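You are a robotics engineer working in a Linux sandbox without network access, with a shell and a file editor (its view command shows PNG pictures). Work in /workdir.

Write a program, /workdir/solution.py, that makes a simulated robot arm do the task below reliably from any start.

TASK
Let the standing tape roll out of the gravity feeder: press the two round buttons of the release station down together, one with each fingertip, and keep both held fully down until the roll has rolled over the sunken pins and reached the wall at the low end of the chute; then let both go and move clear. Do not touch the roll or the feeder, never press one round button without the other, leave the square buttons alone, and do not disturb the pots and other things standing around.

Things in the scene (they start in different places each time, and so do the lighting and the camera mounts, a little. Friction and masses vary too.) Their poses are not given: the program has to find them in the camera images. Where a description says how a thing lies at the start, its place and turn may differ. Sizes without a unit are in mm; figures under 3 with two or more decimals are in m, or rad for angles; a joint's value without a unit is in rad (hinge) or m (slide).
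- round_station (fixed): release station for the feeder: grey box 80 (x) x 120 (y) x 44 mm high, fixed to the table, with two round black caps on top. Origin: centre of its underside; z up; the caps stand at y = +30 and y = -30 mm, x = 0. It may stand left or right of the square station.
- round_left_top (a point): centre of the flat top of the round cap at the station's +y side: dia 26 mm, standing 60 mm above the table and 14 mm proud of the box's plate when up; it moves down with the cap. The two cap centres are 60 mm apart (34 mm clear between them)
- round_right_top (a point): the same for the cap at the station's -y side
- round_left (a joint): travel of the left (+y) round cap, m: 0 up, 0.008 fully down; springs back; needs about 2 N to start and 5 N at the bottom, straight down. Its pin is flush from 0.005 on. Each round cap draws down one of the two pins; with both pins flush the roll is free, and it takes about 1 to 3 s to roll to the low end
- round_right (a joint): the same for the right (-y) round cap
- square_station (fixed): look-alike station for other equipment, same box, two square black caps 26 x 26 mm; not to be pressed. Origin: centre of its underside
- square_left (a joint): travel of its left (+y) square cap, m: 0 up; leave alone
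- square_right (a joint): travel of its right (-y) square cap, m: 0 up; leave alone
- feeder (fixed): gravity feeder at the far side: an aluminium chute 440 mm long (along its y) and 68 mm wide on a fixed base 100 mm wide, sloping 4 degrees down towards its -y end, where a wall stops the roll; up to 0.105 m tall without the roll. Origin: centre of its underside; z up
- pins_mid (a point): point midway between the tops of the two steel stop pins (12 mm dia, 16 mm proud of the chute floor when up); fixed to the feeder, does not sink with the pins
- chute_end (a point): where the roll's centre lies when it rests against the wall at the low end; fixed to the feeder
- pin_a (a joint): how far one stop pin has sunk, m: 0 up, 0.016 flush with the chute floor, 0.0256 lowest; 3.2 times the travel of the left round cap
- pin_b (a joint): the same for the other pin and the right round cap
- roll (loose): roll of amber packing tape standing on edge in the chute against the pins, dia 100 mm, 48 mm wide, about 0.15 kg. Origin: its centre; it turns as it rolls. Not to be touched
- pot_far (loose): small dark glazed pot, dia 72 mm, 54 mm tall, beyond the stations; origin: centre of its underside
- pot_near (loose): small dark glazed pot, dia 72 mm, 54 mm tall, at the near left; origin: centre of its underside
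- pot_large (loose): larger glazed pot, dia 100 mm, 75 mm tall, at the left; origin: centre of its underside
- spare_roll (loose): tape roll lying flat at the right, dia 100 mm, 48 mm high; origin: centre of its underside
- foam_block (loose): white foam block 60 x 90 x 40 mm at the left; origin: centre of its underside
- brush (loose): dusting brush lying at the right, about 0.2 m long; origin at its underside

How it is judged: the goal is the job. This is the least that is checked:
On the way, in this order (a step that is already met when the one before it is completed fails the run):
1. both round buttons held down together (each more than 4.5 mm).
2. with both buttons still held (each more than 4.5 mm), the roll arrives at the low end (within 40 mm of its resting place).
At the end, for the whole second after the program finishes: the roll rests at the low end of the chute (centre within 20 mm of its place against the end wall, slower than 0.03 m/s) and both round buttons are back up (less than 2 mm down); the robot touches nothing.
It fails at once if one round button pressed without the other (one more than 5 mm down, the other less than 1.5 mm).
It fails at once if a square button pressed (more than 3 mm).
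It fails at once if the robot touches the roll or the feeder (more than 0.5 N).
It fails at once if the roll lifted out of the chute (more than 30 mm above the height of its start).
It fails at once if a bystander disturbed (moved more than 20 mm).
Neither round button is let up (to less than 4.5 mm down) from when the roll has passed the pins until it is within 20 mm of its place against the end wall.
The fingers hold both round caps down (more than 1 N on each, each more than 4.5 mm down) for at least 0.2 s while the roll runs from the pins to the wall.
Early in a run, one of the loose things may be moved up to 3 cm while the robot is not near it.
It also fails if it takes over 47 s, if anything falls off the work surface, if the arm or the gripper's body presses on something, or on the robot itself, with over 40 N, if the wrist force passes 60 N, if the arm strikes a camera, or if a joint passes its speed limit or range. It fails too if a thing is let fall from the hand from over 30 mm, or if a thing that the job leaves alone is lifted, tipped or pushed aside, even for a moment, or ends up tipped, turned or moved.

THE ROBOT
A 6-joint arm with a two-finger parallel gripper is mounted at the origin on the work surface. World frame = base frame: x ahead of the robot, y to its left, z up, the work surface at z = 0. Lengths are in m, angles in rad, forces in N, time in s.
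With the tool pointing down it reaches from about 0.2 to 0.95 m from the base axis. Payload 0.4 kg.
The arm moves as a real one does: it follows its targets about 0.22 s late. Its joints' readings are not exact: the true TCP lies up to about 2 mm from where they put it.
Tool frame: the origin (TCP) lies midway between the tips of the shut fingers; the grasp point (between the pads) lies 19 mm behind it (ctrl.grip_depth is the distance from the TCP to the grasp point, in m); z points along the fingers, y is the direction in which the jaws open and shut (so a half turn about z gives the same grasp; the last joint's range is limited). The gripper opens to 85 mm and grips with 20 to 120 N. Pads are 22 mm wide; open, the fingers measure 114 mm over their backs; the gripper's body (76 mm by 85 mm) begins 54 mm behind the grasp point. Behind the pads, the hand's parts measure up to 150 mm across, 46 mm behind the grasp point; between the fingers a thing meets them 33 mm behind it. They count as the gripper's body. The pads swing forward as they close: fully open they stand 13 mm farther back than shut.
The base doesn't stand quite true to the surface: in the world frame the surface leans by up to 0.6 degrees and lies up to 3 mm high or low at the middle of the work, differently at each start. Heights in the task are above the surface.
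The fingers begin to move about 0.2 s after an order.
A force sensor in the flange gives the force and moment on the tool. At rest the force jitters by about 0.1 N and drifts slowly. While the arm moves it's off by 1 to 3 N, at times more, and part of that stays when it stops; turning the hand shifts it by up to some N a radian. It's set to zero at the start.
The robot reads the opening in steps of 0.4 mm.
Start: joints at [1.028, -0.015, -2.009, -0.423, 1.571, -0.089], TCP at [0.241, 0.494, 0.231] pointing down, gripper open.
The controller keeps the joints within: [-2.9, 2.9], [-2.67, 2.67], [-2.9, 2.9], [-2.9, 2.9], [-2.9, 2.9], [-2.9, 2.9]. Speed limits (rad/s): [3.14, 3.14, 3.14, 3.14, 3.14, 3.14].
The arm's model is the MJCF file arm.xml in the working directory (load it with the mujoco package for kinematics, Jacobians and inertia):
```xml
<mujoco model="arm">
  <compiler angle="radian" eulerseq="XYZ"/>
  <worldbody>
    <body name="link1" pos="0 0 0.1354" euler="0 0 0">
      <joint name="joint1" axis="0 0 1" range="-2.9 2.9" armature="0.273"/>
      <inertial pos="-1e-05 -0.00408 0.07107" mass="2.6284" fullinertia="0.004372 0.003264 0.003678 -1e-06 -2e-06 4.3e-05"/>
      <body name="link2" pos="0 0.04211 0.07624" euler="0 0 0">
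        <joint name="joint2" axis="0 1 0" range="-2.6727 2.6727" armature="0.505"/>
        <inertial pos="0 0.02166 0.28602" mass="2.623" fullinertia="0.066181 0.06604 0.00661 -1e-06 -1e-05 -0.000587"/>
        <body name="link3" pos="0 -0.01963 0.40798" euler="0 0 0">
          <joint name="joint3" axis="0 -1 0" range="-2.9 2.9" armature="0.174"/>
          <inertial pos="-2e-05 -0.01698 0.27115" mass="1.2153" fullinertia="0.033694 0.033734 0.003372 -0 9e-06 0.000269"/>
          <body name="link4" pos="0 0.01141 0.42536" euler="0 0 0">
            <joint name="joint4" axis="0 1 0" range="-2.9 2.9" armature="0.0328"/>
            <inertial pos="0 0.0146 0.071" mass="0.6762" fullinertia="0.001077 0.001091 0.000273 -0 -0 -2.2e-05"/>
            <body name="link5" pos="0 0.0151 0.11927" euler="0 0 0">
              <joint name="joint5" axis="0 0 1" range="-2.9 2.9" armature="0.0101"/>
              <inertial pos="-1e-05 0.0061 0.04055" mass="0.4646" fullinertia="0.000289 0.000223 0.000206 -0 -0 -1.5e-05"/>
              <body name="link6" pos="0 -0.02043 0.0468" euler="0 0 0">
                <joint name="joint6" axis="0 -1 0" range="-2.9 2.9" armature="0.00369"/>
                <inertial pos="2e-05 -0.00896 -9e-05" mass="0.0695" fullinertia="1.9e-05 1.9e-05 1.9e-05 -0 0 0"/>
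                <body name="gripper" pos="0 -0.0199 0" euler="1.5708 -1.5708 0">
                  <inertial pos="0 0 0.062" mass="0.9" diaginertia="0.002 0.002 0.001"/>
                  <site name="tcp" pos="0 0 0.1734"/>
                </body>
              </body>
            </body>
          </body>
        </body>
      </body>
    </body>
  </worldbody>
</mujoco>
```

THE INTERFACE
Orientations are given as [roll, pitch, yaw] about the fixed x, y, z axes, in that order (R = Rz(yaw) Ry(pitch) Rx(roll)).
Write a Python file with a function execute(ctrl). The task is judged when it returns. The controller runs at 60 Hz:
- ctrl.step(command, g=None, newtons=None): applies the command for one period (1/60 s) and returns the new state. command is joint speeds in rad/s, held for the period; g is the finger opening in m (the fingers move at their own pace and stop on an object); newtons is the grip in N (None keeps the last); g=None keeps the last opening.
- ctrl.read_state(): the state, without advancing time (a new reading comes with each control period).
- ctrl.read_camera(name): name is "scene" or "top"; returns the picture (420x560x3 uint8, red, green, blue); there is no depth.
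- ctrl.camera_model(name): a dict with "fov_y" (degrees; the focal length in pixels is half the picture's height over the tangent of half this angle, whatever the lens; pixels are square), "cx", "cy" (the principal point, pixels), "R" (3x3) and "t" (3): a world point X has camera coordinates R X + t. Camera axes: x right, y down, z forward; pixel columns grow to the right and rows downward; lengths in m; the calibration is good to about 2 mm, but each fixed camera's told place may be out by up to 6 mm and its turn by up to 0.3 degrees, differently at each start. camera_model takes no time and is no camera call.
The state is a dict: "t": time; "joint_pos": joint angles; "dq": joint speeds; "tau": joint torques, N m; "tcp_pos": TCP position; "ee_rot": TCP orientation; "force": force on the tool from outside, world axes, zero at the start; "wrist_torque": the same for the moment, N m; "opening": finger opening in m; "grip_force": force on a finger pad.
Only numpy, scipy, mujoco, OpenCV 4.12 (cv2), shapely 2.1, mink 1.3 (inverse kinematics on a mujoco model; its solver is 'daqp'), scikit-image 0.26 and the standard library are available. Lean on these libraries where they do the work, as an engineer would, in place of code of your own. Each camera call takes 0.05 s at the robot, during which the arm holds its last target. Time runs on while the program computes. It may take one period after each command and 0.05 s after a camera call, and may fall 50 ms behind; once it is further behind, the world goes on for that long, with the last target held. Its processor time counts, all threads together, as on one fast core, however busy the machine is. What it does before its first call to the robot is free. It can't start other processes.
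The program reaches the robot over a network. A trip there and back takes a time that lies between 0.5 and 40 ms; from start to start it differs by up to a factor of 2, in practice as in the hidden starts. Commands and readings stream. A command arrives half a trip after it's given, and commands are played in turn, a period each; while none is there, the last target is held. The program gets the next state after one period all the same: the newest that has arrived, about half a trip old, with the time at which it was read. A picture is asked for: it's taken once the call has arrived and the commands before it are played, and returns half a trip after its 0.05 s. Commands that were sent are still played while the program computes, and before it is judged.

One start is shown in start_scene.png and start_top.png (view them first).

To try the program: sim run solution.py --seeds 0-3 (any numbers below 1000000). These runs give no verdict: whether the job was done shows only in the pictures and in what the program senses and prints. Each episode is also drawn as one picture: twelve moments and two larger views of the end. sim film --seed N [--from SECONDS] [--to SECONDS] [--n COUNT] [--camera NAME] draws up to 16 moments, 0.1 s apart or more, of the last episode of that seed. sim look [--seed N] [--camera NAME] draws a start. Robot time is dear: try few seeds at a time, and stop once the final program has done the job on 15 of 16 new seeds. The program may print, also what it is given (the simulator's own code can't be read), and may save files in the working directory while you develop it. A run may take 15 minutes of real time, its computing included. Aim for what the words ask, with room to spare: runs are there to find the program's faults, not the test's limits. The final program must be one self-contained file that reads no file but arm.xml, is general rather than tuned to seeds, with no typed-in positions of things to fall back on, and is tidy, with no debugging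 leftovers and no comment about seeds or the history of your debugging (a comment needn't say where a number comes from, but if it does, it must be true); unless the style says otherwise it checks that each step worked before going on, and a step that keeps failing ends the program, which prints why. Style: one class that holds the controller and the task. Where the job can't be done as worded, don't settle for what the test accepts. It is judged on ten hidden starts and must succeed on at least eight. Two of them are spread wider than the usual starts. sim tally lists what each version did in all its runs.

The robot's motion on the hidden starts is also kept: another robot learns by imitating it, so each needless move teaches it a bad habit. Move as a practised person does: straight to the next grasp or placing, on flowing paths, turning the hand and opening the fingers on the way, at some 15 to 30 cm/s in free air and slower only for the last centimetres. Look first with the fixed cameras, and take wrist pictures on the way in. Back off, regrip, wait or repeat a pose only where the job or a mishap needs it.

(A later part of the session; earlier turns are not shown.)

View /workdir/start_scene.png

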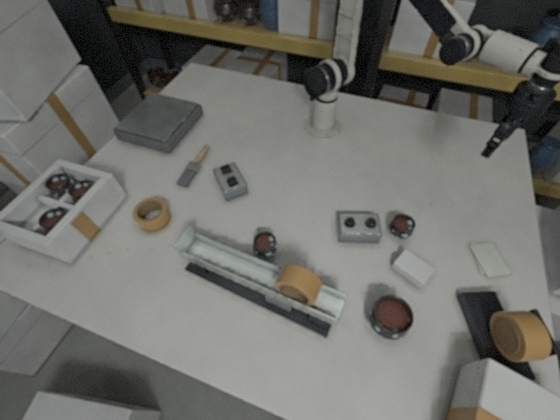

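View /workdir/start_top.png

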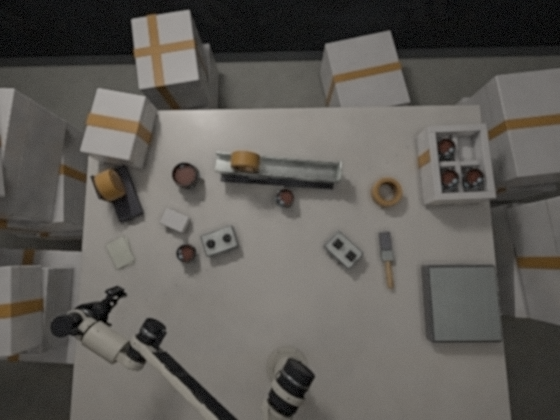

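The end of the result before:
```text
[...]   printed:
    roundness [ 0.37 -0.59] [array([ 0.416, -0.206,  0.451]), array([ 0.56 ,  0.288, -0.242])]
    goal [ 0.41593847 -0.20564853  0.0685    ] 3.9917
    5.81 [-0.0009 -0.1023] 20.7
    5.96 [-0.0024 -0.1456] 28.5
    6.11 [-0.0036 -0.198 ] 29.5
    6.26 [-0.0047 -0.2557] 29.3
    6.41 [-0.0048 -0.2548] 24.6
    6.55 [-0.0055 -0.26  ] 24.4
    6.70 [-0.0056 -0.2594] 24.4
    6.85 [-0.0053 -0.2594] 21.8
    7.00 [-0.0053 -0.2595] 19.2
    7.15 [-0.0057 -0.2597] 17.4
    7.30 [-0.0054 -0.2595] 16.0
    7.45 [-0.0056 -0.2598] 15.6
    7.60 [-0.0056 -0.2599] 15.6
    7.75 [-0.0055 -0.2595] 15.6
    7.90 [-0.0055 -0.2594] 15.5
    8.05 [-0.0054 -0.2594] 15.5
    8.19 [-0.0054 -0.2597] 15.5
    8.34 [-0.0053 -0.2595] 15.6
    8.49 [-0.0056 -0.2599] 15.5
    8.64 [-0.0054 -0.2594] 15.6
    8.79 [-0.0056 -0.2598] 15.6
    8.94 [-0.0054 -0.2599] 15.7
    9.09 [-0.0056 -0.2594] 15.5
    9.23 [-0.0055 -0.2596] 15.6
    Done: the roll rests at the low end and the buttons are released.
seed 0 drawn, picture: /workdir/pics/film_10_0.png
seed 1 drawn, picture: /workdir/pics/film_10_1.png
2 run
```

```bash
cd /workdir; cat > dev/pl.py <<'E'
import pickle,glob,sys,numpy as np,mujoco
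np.set_printoptions(precision=2,suppress=True,linewidth=200)
m=mujoco.MjModel.from_xml_path('arm.xml');d=mujoco.MjData(m)
for f in sorted(glob.glob('dev/logs/*'))[-int(sys.argv[1]):]:
    L=pickle.load(open(f,'rb'));q=L['q0'].copy();print(f)
    for i,(c,s) in enumerate(L['log']):
        q+=c/60;d.qpos[:]=q;mujoco.mj_kinematics(m,d);p=d.site_xpos[0]
        if (p[2]<.085 and i%4==0) or i%30==0:print('%.2f'%s['t'],p*1e3,(s['tcp_pos']-p)*1e3,'z %.1f'%(s['tcp_pos'][2]*1e3),s['force'],s['wrist_torque'],np.degrees([s['ee_rot'][0]%6.28319-np.pi,s['ee_rot'][1]]),'%.1f'%(s['opening']*1e3))
E
python dev/pl.py 2
```

View /workdir/pics/film_10_1.png

```text
dev/logs/1799215692387787206.pkl
0.36 [240.04 493.84 230.59] [-0.06  0.14  0.06] z 230.6 [ 0.01 -0.36  0.01] [ 0.    0.   -0.01] [0.14 0.22] 85.4
0.86 [276.61 435.63 230.37] [-22.01  37.99   2.08] z 232.4 [ 0.19 -0.53 -0.09] [ 0.02  0.01 -0.  ] [ 0.03 -0.07] 53.1
1.36 [350.84 317.52 223.93] [-31.18  55.64   6.47] z 230.4 [ 3.47  0.54 -0.95] [-0.05 -0.11 -0.03] [ 0.02 -0.29] 53.1
1.86 [421.68 204.82 186.92] [-28.92  51.09  25.74] z 212.7 [ 7.98 -8.16  0.19] [-0.25 -0.24 -0.09] [ 0.18 -0.39] 53.1
2.36 [446.39 165.53 103.57] [-2.65  7.14 40.52] z 144.1 [  6.79 -10.44  -0.24] [-0.38 -0.24 -0.12] [ 0.02 -0.66] 53.1
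2.56 [446.88 164.76  81.6 ] [ 1.59 -0.48 31.08] z 112.7 [  7.12 -10.72   0.47] [-0.37 -0.24 -0.12] [-0.01 -0.63] 53.1
2.62 [446.91 164.72  76.54] [ 2.17 -1.61 27.37] z 103.9 [  7.28 -11.06  -0.08] [-0.36 -0.24 -0.12] [-0.01 -0.62] 53.1
2.69 [446.91 164.72  72.63] [ 2.5  -2.31 23.54] z 96.2 [  6.74 -10.74  -0.19] [-0.38 -0.23 -0.12] [-0.01 -0.61] 53.1
2.76 [446.91 164.72  69.88] [ 2.62 -2.51 19.62] z 89.5 [  7.58 -10.05  -0.56] [-0.36 -0.23 -0.12] [ 0.04 -0.57] 53.1
2.83 [446.91 164.72  68.5 ] [ 2.6  -2.31 15.34] z 83.8 [  6.93 -10.52   0.26] [-0.37 -0.24 -0.12] [ 0.11 -0.5 ] 53.1
2.86 [446.91 164.72  68.  ] [ 2.48 -2.08 13.3 ] z 81.3 [  6.99 -10.95   0.2 ] [-0.37 -0.24 -0.12] [ 0.14 -0.45] 53.1
2.89 [446.91 164.72  67.5 ] [ 2.29 -1.74 11.51] z 79.0 [  7.15 -11.27   0.22] [-0.36 -0.24 -0.12] [ 0.2  -0.36] 53.1
2.96 [446.91 164.72  66.5 ] [ 2.04 -1.6   8.78] z 75.3 [  7.06 -10.27   0.29] [-0.35 -0.24 -0.12] [ 0.18 -0.32] 53.1
3.02 [446.91 164.72  65.5 ] [ 1.89 -1.49  7.05] z 72.6 [  7.14 -10.99   0.38] [-0.37 -0.24 -0.12] [ 0.16 -0.3 ] 53.1
3.09 [446.91 164.72  64.5 ] [ 1.75 -1.31  5.98] z 70.5 [  7.38 -10.02   0.12] [-0.37 -0.24 -0.12] [ 0.15 -0.28] 53.1
3.16 [446.91 164.71  63.5 ] [ 1.6  -1.06  5.32] z 68.8 [  7.   -10.82  -0.34] [-0.36 -0.24 -0.13] [ 0.14 -0.27] 53.1
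3.23 [446.91 164.71  62.5 ] [ 1.42 -0.72  4.91] z 67.4 [  7.2  -11.08   0.3 ] [-0.36 -0.25 -0.11] [ 0.13 -0.26] 53.1
3.29 [446.91 164.71  61.5 ] [ 1.22 -0.32  4.65] z 66.1 [  7.05 -10.67   0.17] [-0.36 -0.25 -0.13] [ 0.11 -0.26] 53.1
3.36 [446.91 164.71  60.5 ] [0.98 0.21 4.48] z 65.0 [  6.9  -11.01   0.05] [-0.37 -0.24 -0.12] [ 0.1  -0.26] 53.1
3.42 [446.91 164.71  59.5 ] [0.78 0.62 4.37] z 63.9 [  6.77 -10.61   0.26] [-0.36 -0.23 -0.13] [ 0.09 -0.25] 53.1
3.49 [446.91 164.71  58.5 ] [0.85 0.38 4.3 ] z 62.8 [  6.84 -10.36   0.23] [-0.36 -0.23 -0.11] [ 0.08 -0.25] 53.1
3.56 [446.91 164.71  57.5 ] [0.81 0.45 4.26] z 61.8 [  6.92 -10.75   0.15] [-0.37 -0.23 -0.12] [ 0.08 -0.25] 53.1
3.62 [446.91 164.71  56.5 ] [0.74 0.58 4.23] z 60.7 [  6.76 -10.48  -0.23] [-0.35 -0.23 -0.12] [ 0.08 -0.25] 53.1
3.69 [446.91 164.71  55.5 ] [0.77 0.53 4.23] z 59.7 [  6.4  -10.91   1.47] [-0.35 -0.19 -0.11] [ 0.08 -0.25] 53.1
3.76 [446.91 164.71  54.61] [0.97 0.5  4.39] z 59.0 [  4.75 -11.22   3.65] [-0.48  0.21 -0.1 ] [ 0.1  -0.29] 53.1
3.83 [446.91 164.71  53.83] [0.98 0.48 4.26] z 58.1 [  4.19 -11.06   4.42] [-0.41  0.33 -0.06] [ 0.12 -0.28] 53.1
3.86 [446.91 164.71  53.45] [1.01 0.48 4.18] z 57.6 [  3.92 -10.9    4.87] [-0.39  0.38 -0.07] [ 0.13 -0.28] 53.1
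3.89 [446.91 164.71  53.09] [1.02 0.47 4.09] z 57.2 [  3.76 -10.56   4.85] [-0.34  0.41 -0.05] [ 0.13 -0.28] 53.1
3.96 [446.91 164.71  52.39] [1.04 0.46 3.92] z 56.3 [  3.11 -10.21   5.79] [-0.28  0.53 -0.04] [ 0.15 -0.27] 53.1
4.03 [446.91 164.71  51.74] [1.03 0.46 3.73] z 55.5 [ 3.21 -9.74  5.44] [-0.21  0.46 -0.03] [ 0.15 -0.26] 53.1
4.09 [446.91 164.71  51.09] [1.05 0.47 3.64] z 54.7 [ 2.29 -9.97  6.87] [-0.28  0.68 -0.04] [ 0.16 -0.27] 53.1
4.16 [446.91 164.71  50.52] [1.05 0.48 3.53] z 54.1 [  1.94 -10.7    7.43] [-0.29  0.75 -0.03] [ 0.16 -0.27] 53.1
4.22 [446.91 164.71  49.99] [1.06 0.48 3.42] z 53.4 [  1.75 -10.48   7.96] [-0.3   0.82 -0.03] [ 0.16 -0.28] 53.1
4.29 [446.91 164.71  49.49] [1.06 0.48 3.32] z 52.8 [  1.21 -10.32   8.2 ] [-0.32  0.88 -0.03] [ 0.17 -0.28] 53.1
4.36 [446.91 164.71  48.99] [1.07 0.49 3.25] z 52.2 [  0.97 -10.44   8.35] [-0.35  0.95 -0.03] [ 0.17 -0.28] 53.1
4.42 [446.91 164.71  48.53] [1.07 0.5  3.19] z 51.7 [  0.5 -10.5   8.9] [-0.34  1.01 -0.04] [ 0.17 -0.28] 53.1
4.49 [446.91 164.71  48.29] [1.15 0.56 3.18] z 51.5 [ -4.7  -12.33  15.64] [-0.51  1.94  0.01] [ 0.21 -0.31] 53.1
4.63 [446.91 164.71  48.38] [1.29 0.63 2.95] z 51.3 [-10.49 -14.09  23.76] [-0.82  3.03  0.06] [ 0.28 -0.38] 53.1
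4.77 [446.91 164.71  48.67] [1.3  0.63 2.64] z 51.3 [-11.75 -14.5   24.99] [-0.88  3.25  0.06] [ 0.3  -0.41] 53.1
4.90 [446.91 164.71  48.98] [1.3  0.63 2.33] z 51.3 [-11.55 -14.31  24.98] [-0.88  3.24  0.07] [ 0.3  -0.41] 53.1
5.04 [446.91 164.71  49.26] [1.42 0.64 2.11] z 51.4 [ -7.51 -13.61  19.88] [-0.67  2.43 -0.01] [ 0.31 -0.42] 53.1
5.17 [446.91 164.71  49.42] [1.41 0.64 1.94] z 51.4 [ -7.62 -13.45  20.65] [-0.69  2.46 -0.02] [ 0.31 -0.43] 53.1
5.21 [446.91 164.71  49.5 ] [1.42 0.64 1.86] z 51.4 [ -7.49 -13.38  20.53] [-0.7   2.46 -0.02] [ 0.31 -0.43] 53.1
5.31 [446.91 164.71  49.59] [1.42 0.64 1.78] z 51.4 [ -7.55 -13.39  20.53] [-0.69  2.47 -0.  ] [ 0.31 -0.43] 53.1
5.45 [446.91 164.71  49.75] [1.41 0.64 1.61] z 51.4 [ -7.55 -13.31  20.73] [-0.68  2.46 -0.01] [ 0.31 -0.43] 53.1
5.58 [446.91 164.71  49.92] [1.41 0.64 1.44] z 51.4 [ -7.06 -13.31  20.98] [-0.66  2.37 -0.01] [ 0.31 -0.42] 53.1
5.72 [446.91 164.71  50.1 ] [1.39 0.63 1.28] z 51.4 [ -5.85 -12.84  19.78] [-0.59  2.14 -0.01] [ 0.3  -0.41] 53.1
5.86 [446.91 164.71  50.22] [1.36 0.62 1.17] z 51.4 [ -4.09 -12.4   18.26] [-0.5  1.8 -0. ] [ 0.3 -0.4] 53.1
5.99 [446.91 164.71  50.3 ] [1.34 0.61 1.11] z 51.4 [ -2.82 -11.98  16.81] [-0.44  1.56 -0.  ] [ 0.29 -0.4 ] 53.1
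6.12 [446.91 164.71  50.33] [1.33 0.6  1.09] z 51.4 [ -2.05 -11.96  16.28] [-0.41  1.41 -0.01] [ 0.29 -0.39] 53.1
6.27 [446.91 164.71  50.35] [1.32 0.6  1.09] z 51.4 [ -1.49 -11.99  15.77] [-0.38  1.32 -0.01] [ 0.28 -0.39] 53.1
6.40 [446.91 164.71  50.35] [1.32 0.59 1.09] z 51.4 [ -1.31 -11.8   15.53] [-0.37  1.27 -0.01] [ 0.28 -0.39] 53.1
6.53 [446.91 164.71  50.35] [1.32 0.59 1.1 ] z 51.4 [ -1.12 -11.72  15.65] [-0.36  1.24 -0.01] [ 0.28 -0.39] 53.1
6.67 [446.91 164.71  50.34] [1.32 0.59 1.1 ] z 51.4 [ -1.2  -11.64  15.62] [-0.37  1.25 -0.01] [ 0.28 -0.39] 53.1
6.81 [446.91 164.71  50.34] [1.31 0.59 1.11] z 51.4 [ -1.03 -11.82  15.48] [-0.36  1.25 -0.01] [ 0.28 -0.39] 53.1
6.94 [446.91 164.71  50.33] [1.31 0.59 1.12] z 51.4 [ -1.17 -11.62  15.44] [-0.36  1.26 -0.  ] [ 0.28 -0.39] 53.1
7.08 [446.91 164.71  50.33] [1.32 0.59 1.12] z 51.4 [ -0.94 -11.69  15.35] [-0.36  1.26 -0.02] [ 0.28 -0.39] 53.1
7.22 [446.91 164.71  50.32] [1.32 0.6  1.13] z 51.4 [ -1.24 -11.71  15.48] [-0.37  1.26 -0.02] [ 0.28 -0.39] 53.1
7.25 [446.91 164.71  50.32] [1.32 0.59 1.13] z 51.4 [ -1.24 -11.69  15.42] [-0.36  1.26 -0.01] [ 0.28 -0.39] 53.1
7.35 [446.91 164.71  50.31] [1.32 0.6  1.14] z 51.4 [ -1.02 -11.4   15.68] [-0.37  1.25 -0.01] [ 0.28 -0.39] 53.1
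7.49 [446.91 164.71  50.31] [1.31 0.59 1.14] z 51.4 [ -1.15 -11.63  15.52] [-0.36  1.26 -0.01] [ 0.28 -0.39] 53.1
7.62 [446.91 164.71  50.3 ] [1.32 0.59 1.14] z 51.4 [ -1.2  -11.61  15.31] [-0.36  1.25 -0.01] [ 0.28 -0.39] 53.1
7.76 [446.91 164.71  50.71] [1.31 0.59 0.73] z 51.4 [ -1.09 -11.55  15.42] [-0.36  1.24 -0.01] [ 0.28 -0.39] 53.1
7.83 [446.91 164.71  53.21] [ 1.32  0.59 -1.77] z 51.4 [ -1.14 -11.65  15.46] [-0.37  1.25 -0.01] [ 0.28 -0.39] 53.1
7.89 [446.9  164.71  57.94] [ 1.24  0.55 -6.36] z 51.6 [  3.51 -10.07  10.77] [-0.21  0.48 -0.04] [ 0.26 -0.38] 53.1
7.96 [446.9  164.71  64.88] [  1.19   0.51 -12.47] z 52.4 [ 6.33 -9.02  7.59] [-0.05 -0.11 -0.04] [ 0.24 -0.35] 53.1
8.03 [446.9  164.71  74.05] [  1.17   0.48 -19.34] z 54.7 [ 8.08 -8.49  5.11] [ 0.06 -0.41 -0.05] [ 0.22 -0.32] 53.1
8.09 [446.9  164.71  84.66] [  0.99   0.31 -26.14] z 58.5 [ 9.19 -8.02  2.87] [ 0.03 -0.61 -0.12] [ 0.16 -0.27] 53.1
8.53 [446.91 164.71 127.1 ] [ -1.    -1.13 -21.75] z 105.4 [  6.88 -10.21  -0.41] [-0.37 -0.24 -0.11] [-0.2   0.01] 53.1
dev/logs/1799215693607362953.pkl
0.39 [239.33 494.16 230.59] [-0.02  0.16  0.06] z 230.7 [-0.04 -0.05 -0.08] [ 0.   -0.01  0.  ] [0.18 0.21] 85.4
0.89 [256.13 427.51 230.54] [-9.42 45.28  2.03] z 232.6 [-0.17  0.6  -0.12] [0.03 0.01 0.01] [ 0.02 -0.09] 53.1
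1.39 [290.31 292.06 229.62] [-13.33  67.21   3.42] z 233.0 [ 0.46  0.53 -0.18] [0.   0.01 0.01] [-0.08 -0.21] 53.1
1.89 [324.55 156.37 225.84] [-13.25  67.12   4.88] z 230.7 [-1.61 -0.47  1.05] [0.   0.01 0.01] [-0.21 -0.25] 53.1
2.39 [358.71  20.98 215.78] [-14.06  66.75   7.67] z 223.5 [-1.65 -0.18  0.58] [0.   0.01 0.  ] [-0.26 -0.14] 53.1
2.89 [ 392.32 -112.18  189.74] [-16.48  65.17  15.2 ] z 204.9 [-3.84 -0.29  0.42] [-0.    0.02 -0.01] [-0.19  0.01] 53.1
3.39 [ 414.26 -199.04  123.  ] [-9.87 30.08 37.96] z 161.0 [-3.33 -1.87  0.26] [-0.03  0.01 -0.01] [-0.42  0.27] 53.1
3.73 [ 415.91 -205.56   81.53] [-1.76  0.88 32.93] z 114.5 [-2.97 -0.73 -0.56] [-0.01  0.01 -0.  ] [-0.63  0.15] 53.1
3.79 [ 415.93 -205.63   76.49] [-1.31 -1.32 29.19] z 105.7 [-3.12 -0.9   0.09] [-0.01  0.01 -0.  ] [-0.62  0.15] 53.1
3.86 [ 415.94 -205.65   72.59] [-1.05 -2.73 25.19] z 97.8 [-3.88 -0.99 -0.24] [-0.01  0.01 -0.01] [-0.61  0.16] 53.1
3.89 [ 415.94 -205.65   71.07] [-0.97 -3.21 23.13] z 94.2 [-3.95 -1.3   0.16] [-0. -0. -0.] [-0.61  0.16] 53.1
3.92 [ 415.94 -205.65   69.85] [-0.91 -3.58 21.04] z 90.9 [-4.14 -1.13 -0.59] [ 0.    0.   -0.01] [-0.61  0.16] 53.1
3.99 [ 415.94 -205.65   68.5 ] [-0.82 -4.06 16.56] z 85.1 [-4.44 -1.04 -0.03] [-0.01  0.02 -0.  ] [-0.61  0.16] 53.1
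4.06 [ 415.94 -205.65   67.5 ] [-0.6  -3.91 12.6 ] z 80.1 [-3.31 -0.64  0.03] [-0.01  0.03 -0.  ] [-0.55  0.11] 53.1
4.12 [ 415.94 -205.65   66.5 ] [-0.5  -3.59  9.62] z 76.1 [-3.73 -1.27 -0.08] [-0.    0.02 -0.01] [-0.47  0.06] 53.1
4.19 [ 415.94 -205.65   65.5 ] [-0.48 -3.45  7.69] z 73.2 [-3.88 -1.32  0.06] [-0.01  0.01 -0.01] [-0.43  0.05] 53.1
4.26 [ 415.94 -205.65   64.5 ] [-0.42 -3.29  6.48] z 71.0 [-3.64 -1.5   0.17] [ 0.    0.02 -0.  ] [-0.39  0.04] 53.1
4.33 [ 415.94 -205.65   63.5 ] [-0.32 -3.01  5.73] z 69.2 [-3.79 -1.02  0.15] [-0.    0.01 -0.  ] [-0.37  0.03] 53.1
4.39 [ 415.94 -205.65   62.5 ] [-0.21 -2.71  5.25] z 67.8 [-4.03 -1.04  0.37] [-0.01  0.02 -0.01] [-0.35  0.03] 53.1
4.46 [ 415.94 -205.65   61.5 ] [-0.11 -2.43  4.96] z 66.5 [-3.89 -1.28  0.29] [-0.    0.02 -0.01] [-0.33  0.02] 53.1
4.53 [ 415.94 -205.65   60.5 ] [-0.03 -2.19  4.76] z 65.3 [-3.24 -1.01  0.13] [ 0.    0.02 -0.  ] [-0.32  0.02] 53.1
4.59 [ 415.93 -205.65   59.5 ] [ 0.03 -2.01  4.64] z 64.1 [-3.72 -1.22  0.15] [-0.01  0.02 -0.01] [-0.31  0.02] 53.1
4.66 [ 415.93 -205.65   58.5 ] [ 0.08 -1.87  4.56] z 63.1 [-3.56 -1.35  0.08] [-0.    0.02 -0.01] [-0.3   0.02] 53.1
4.72 [ 415.93 -205.65   57.5 ] [ 0.1  -1.78  4.51] z 62.0 [-3.64 -1.1   0.33] [ 0.    0.02 -0.01] [-0.3   0.02] 53.1
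4.79 [ 415.93 -205.65   56.5 ] [ 0.12 -1.72  4.48] z 61.0 [-3.84 -0.98  0.48] [-0.01  0.01 -0.01] [-0.29  0.02] 53.1
4.86 [ 415.93 -205.65   55.5 ] [ 0.12 -1.69  4.46] z 60.0 [-3.53 -0.89  0.49] [-0.    0.02 -0.01] [-0.29  0.02] 53.1
4.89 [ 415.93 -205.65   55.  ] [ 0.12 -1.68  4.45] z 59.5 [-3.55 -0.99  0.39] [-0.    0.01 -0.  ] [-0.29  0.02] 53.1
4.92 [ 415.93 -205.65   54.5 ] [ 0.12 -1.68  4.45] z 59.0 [-3.82 -1.06  0.22] [ 0.    0.01 -0.01] [-0.29  0.02] 53.1
4.99 [ 415.93 -205.64   53.5 ] [ 0.12 -1.67  4.44] z 57.9 [-3.84 -1.45  0.47] [-0.01  0.01 -0.01] [-0.29  0.02] 53.1
5.06 [ 415.93 -205.64   52.52] [ 0.17 -1.7   4.51] z 57.0 [-5.16 -0.34  2.55] [0.17 0.3  0.02] [-0.3   0.01] 53.1
5.12 [ 415.93 -205.64   51.69] [ 0.19 -1.72  4.48] z 56.2 [-5.8   0.35  4.49] [ 0.28  0.46 -0.01] [-0.34  0.03] 53.1
5.19 [ 415.93 -205.64   50.93] [ 0.19 -1.72  4.32] z 55.3 [-6.64  0.64  5.44] [ 0.32  0.59 -0.01] [-0.34  0.03] 53.1
5.26 [ 415.93 -205.64   50.22] [ 0.19 -1.73  4.11] z 54.3 [-7.15  1.25  5.5 ] [ 0.34  0.69 -0.01] [-0.34  0.03] 53.1
5.33 [ 415.93 -205.64   49.53] [ 0.18 -1.73  3.92] z 53.5 [-7.64  0.94  6.32] [ 0.37  0.75 -0.  ] [-0.34  0.03] 53.1
5.39 [ 415.93 -205.64   48.84] [ 0.17 -1.72  3.77] z 52.6 [-7.49  0.89  5.86] [ 0.37  0.74 -0.01] [-0.34  0.03] 53.1
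5.46 [ 415.93 -205.64   48.2 ] [ 0.18 -1.74  3.7 ] z 51.9 [-8.33  1.37  7.45] [ 0.46  0.93 -0.02] [-0.35  0.03] 53.1
5.53 [ 415.93 -205.64   47.63] [ 0.18 -1.74  3.58] z 51.2 [-8.46  1.51  8.1 ] [ 0.49  0.99 -0.01] [-0.35  0.02] 53.1
5.59 [ 415.93 -205.64   47.11] [ 0.18 -1.74  3.45] z 50.6 [-8.93  1.94  8.33] [ 0.52  1.06 -0.01] [-0.36  0.02] 53.1
5.66 [ 415.93 -205.64   46.6 ] [ 0.18 -1.74  3.34] z 49.9 [-9.55  1.97  8.92] [ 0.56  1.12 -0.01] [-0.36  0.02] 53.1
5.72 [ 415.93 -205.64   46.12] [ 0.18 -1.74  3.25] z 49.4 [-10.36   2.32  10.51] [ 0.66  1.28 -0.01] [-0.37  0.02] 53.1
5.79 [ 415.93 -205.64   46.02] [ 0.33 -1.8   3.21] z 49.2 [-16.01   4.84  19.19] [1.38 2.5  0.03] [-0.42 -0.  ] 53.1
5.94 [ 415.93 -205.64   46.25] [ 0.5  -1.86  2.85] z 49.1 [-21.88   7.67  28.33] [2.09 3.71 0.14] [-0.51 -0.05] 53.1
6.06 [ 415.93 -205.64   46.42] [ 0.53 -1.87  2.68] z 49.1 [-22.79   7.88  29.45] [2.21 3.9  0.15] [-0.53 -0.06] 53.1
6.09 [ 415.93 -205.64   46.58] [ 0.53 -1.87  2.51] z 49.1 [-22.76   8.07  29.46] [2.19 3.9  0.14] [-0.54 -0.06] 53.1
6.24 [ 415.93 -205.64   46.92] [ 0.53 -1.87  2.17] z 49.1 [-22.7    7.88  29.58] [2.2  3.9  0.15] [-0.54 -0.06] 53.1
6.39 [ 415.93 -205.64   47.22] [ 0.7  -1.95  1.98] z 49.2 [-18.73   6.07  24.68] [1.71 3.09 0.14] [-0.56 -0.08] 53.1
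6.53 [ 415.93 -205.64   47.51] [ 0.69 -1.94  1.69] z 49.2 [-18.38   5.93  24.46] [1.67 3.   0.15] [-0.56 -0.08] 53.1
6.68 [ 415.93 -205.64   47.79] [ 0.68 -1.94  1.4 ] z 49.2 [-18.25   5.81  24.41] [1.64 2.98 0.14] [-0.56 -0.08] 53.1
6.83 [ 415.93 -205.64   48.03] [ 0.65 -1.92  1.2 ] z 49.2 [-16.28   4.79  22.13] [1.4  2.59 0.15] [-0.55 -0.08] 53.1
6.98 [ 415.93 -205.64   48.2 ] [ 0.62 -1.91  1.08] z 49.3 [-14.02   3.71  19.45] [1.12 2.13 0.16] [-0.53 -0.07] 53.1
7.13 [ 415.93 -205.64   48.28] [ 0.59 -1.89  1.03] z 49.3 [-12.29   2.92  17.8 ] [0.91 1.77 0.16] [-0.52 -0.07] 53.1
7.28 [ 415.93 -205.64   48.31] [ 0.57 -1.88  1.01] z 49.3 [-11.02   2.3   16.42] [0.78 1.55 0.15] [-0.52 -0.06] 53.1
7.43 [ 415.93 -205.64   48.31] [ 0.56 -1.88  1.02] z 49.3 [-10.45   2.1   16.02] [0.72 1.44 0.17] [-0.51 -0.06] 53.1
7.58 [ 415.93 -205.64   48.3 ] [ 0.56 -1.88  1.04] z 49.3 [-10.49   1.78  15.7 ] [0.69 1.4  0.16] [-0.51 -0.06] 53.1
7.73 [ 415.93 -205.64   48.28] [ 0.56 -1.88  1.05] z 49.3 [-10.42   2.04  15.7 ] [0.69 1.39 0.16] [-0.51 -0.06] 53.1
7.88 [ 415.93 -205.64   48.27] [ 0.56 -1.88  1.07] z 49.3 [-10.47   1.84  15.73] [0.69 1.39 0.15] [-0.51 -0.06] 53.1
8.03 [ 415.93 -205.64   48.26] [ 0.56 -1.88  1.08] z 49.3 [-10.36   1.76  15.68] [0.7  1.39 0.16] [-0.51 -0.06] 53.1
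8.18 [ 415.93 -205.64   48.24] [ 0.56 -1.88  1.1 ] z 49.3 [-10.47   2.06  15.8 ] [0.69 1.4  0.17] [-0.51 -0.06] 53.1
8.29 [ 415.93 -205.64   48.23] [ 0.56 -1.88  1.1 ] z 49.3 [-10.46   2.    15.73] [0.68 1.39 0.16] [-0.51 -0.06] 53.1
8.32 [ 415.93 -205.64   48.23] [ 0.56 -1.88  1.11] z 49.3 [-10.35   1.99  15.73] [0.69 1.4  0.16] [-0.51 -0.06] 53.1
8.47 [ 415.93 -205.64   48.21] [ 0.56 -1.88  1.12] z 49.3 [-10.32   1.83  15.63] [0.69 1.4  0.16] [-0.51 -0.06] 53.1
8.62 [ 415.93 -205.64   48.2 ] [ 0.56 -1.88  1.14] z 49.3 [-10.2    1.66  15.73] [0.7  1.39 0.16] [-0.51 -0.06] 53.1
8.78 [ 415.93 -205.64   48.19] [ 0.56 -1.88  1.16] z 49.3 [-10.52   1.87  15.5 ] [0.7  1.4  0.16] [-0.51 -0.06] 53.1
8.93 [ 415.93 -205.64   48.17] [ 0.56 -1.88  1.17] z 49.3 [-10.58   1.89  15.7 ] [0.69 1.4  0.16] [-0.51 -0.06] 53.1
9.07 [ 415.93 -205.64   48.15] [ 0.56 -1.88  1.18] z 49.3 [-10.55   1.82  15.72] [0.7  1.4  0.16] [-0.51 -0.06] 53.1
9.22 [ 415.93 -205.64   48.14] [ 0.56 -1.88  1.2 ] z 49.3 [-10.36   1.92  15.73] [0.69 1.39 0.16] [-0.51 -0.06] 53.1
9.37 [ 415.93 -205.64   48.97] [ 0.56 -1.88  0.37] z 49.3 [-10.26   1.88  15.79] [0.69 1.4  0.16] [-0.51 -0.06] 53.1
9.43 [ 415.93 -205.64   52.02] [ 0.56 -1.88 -2.68] z 49.3 [-10.28   2.    15.67] [0.7  1.4  0.16] [-0.51 -0.06] 53.1
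9.50 [ 415.93 -205.64   57.3 ] [ 0.51 -1.85 -7.86] z 49.4 [-6.88  0.27 10.56] [0.25 0.66 0.16] [-0.5  -0.06] 53.1
9.57 [ 415.92 -205.64   64.8 ] [  0.47  -1.84 -14.52] z 50.3 [-3.84 -1.03  7.8 ] [-0.03  0.08  0.17] [-0.46 -0.06] 53.1
9.63 [ 415.92 -205.64   74.53] [  0.42  -1.81 -21.97] z 52.6 [-2.7  -1.83  5.25] [-0.16 -0.17  0.1 ] [-0.42 -0.04] 53.1
9.87 [ 415.93 -205.64  106.31] [ -2.23  -0.16 -34.88] z 71.4 [-3.21 -1.18 -0.18] [-0.01  0.02 -0.  ] [0.1  0.25] 53.1
10.37 [ 415.93 -205.64  128.13] [-0.81 -1.06 -6.7 ] z 121.4 [-3.5  -1.28  0.32] [-0.01  0.01 -0.01] [-0.12  0.11] 53.1
```

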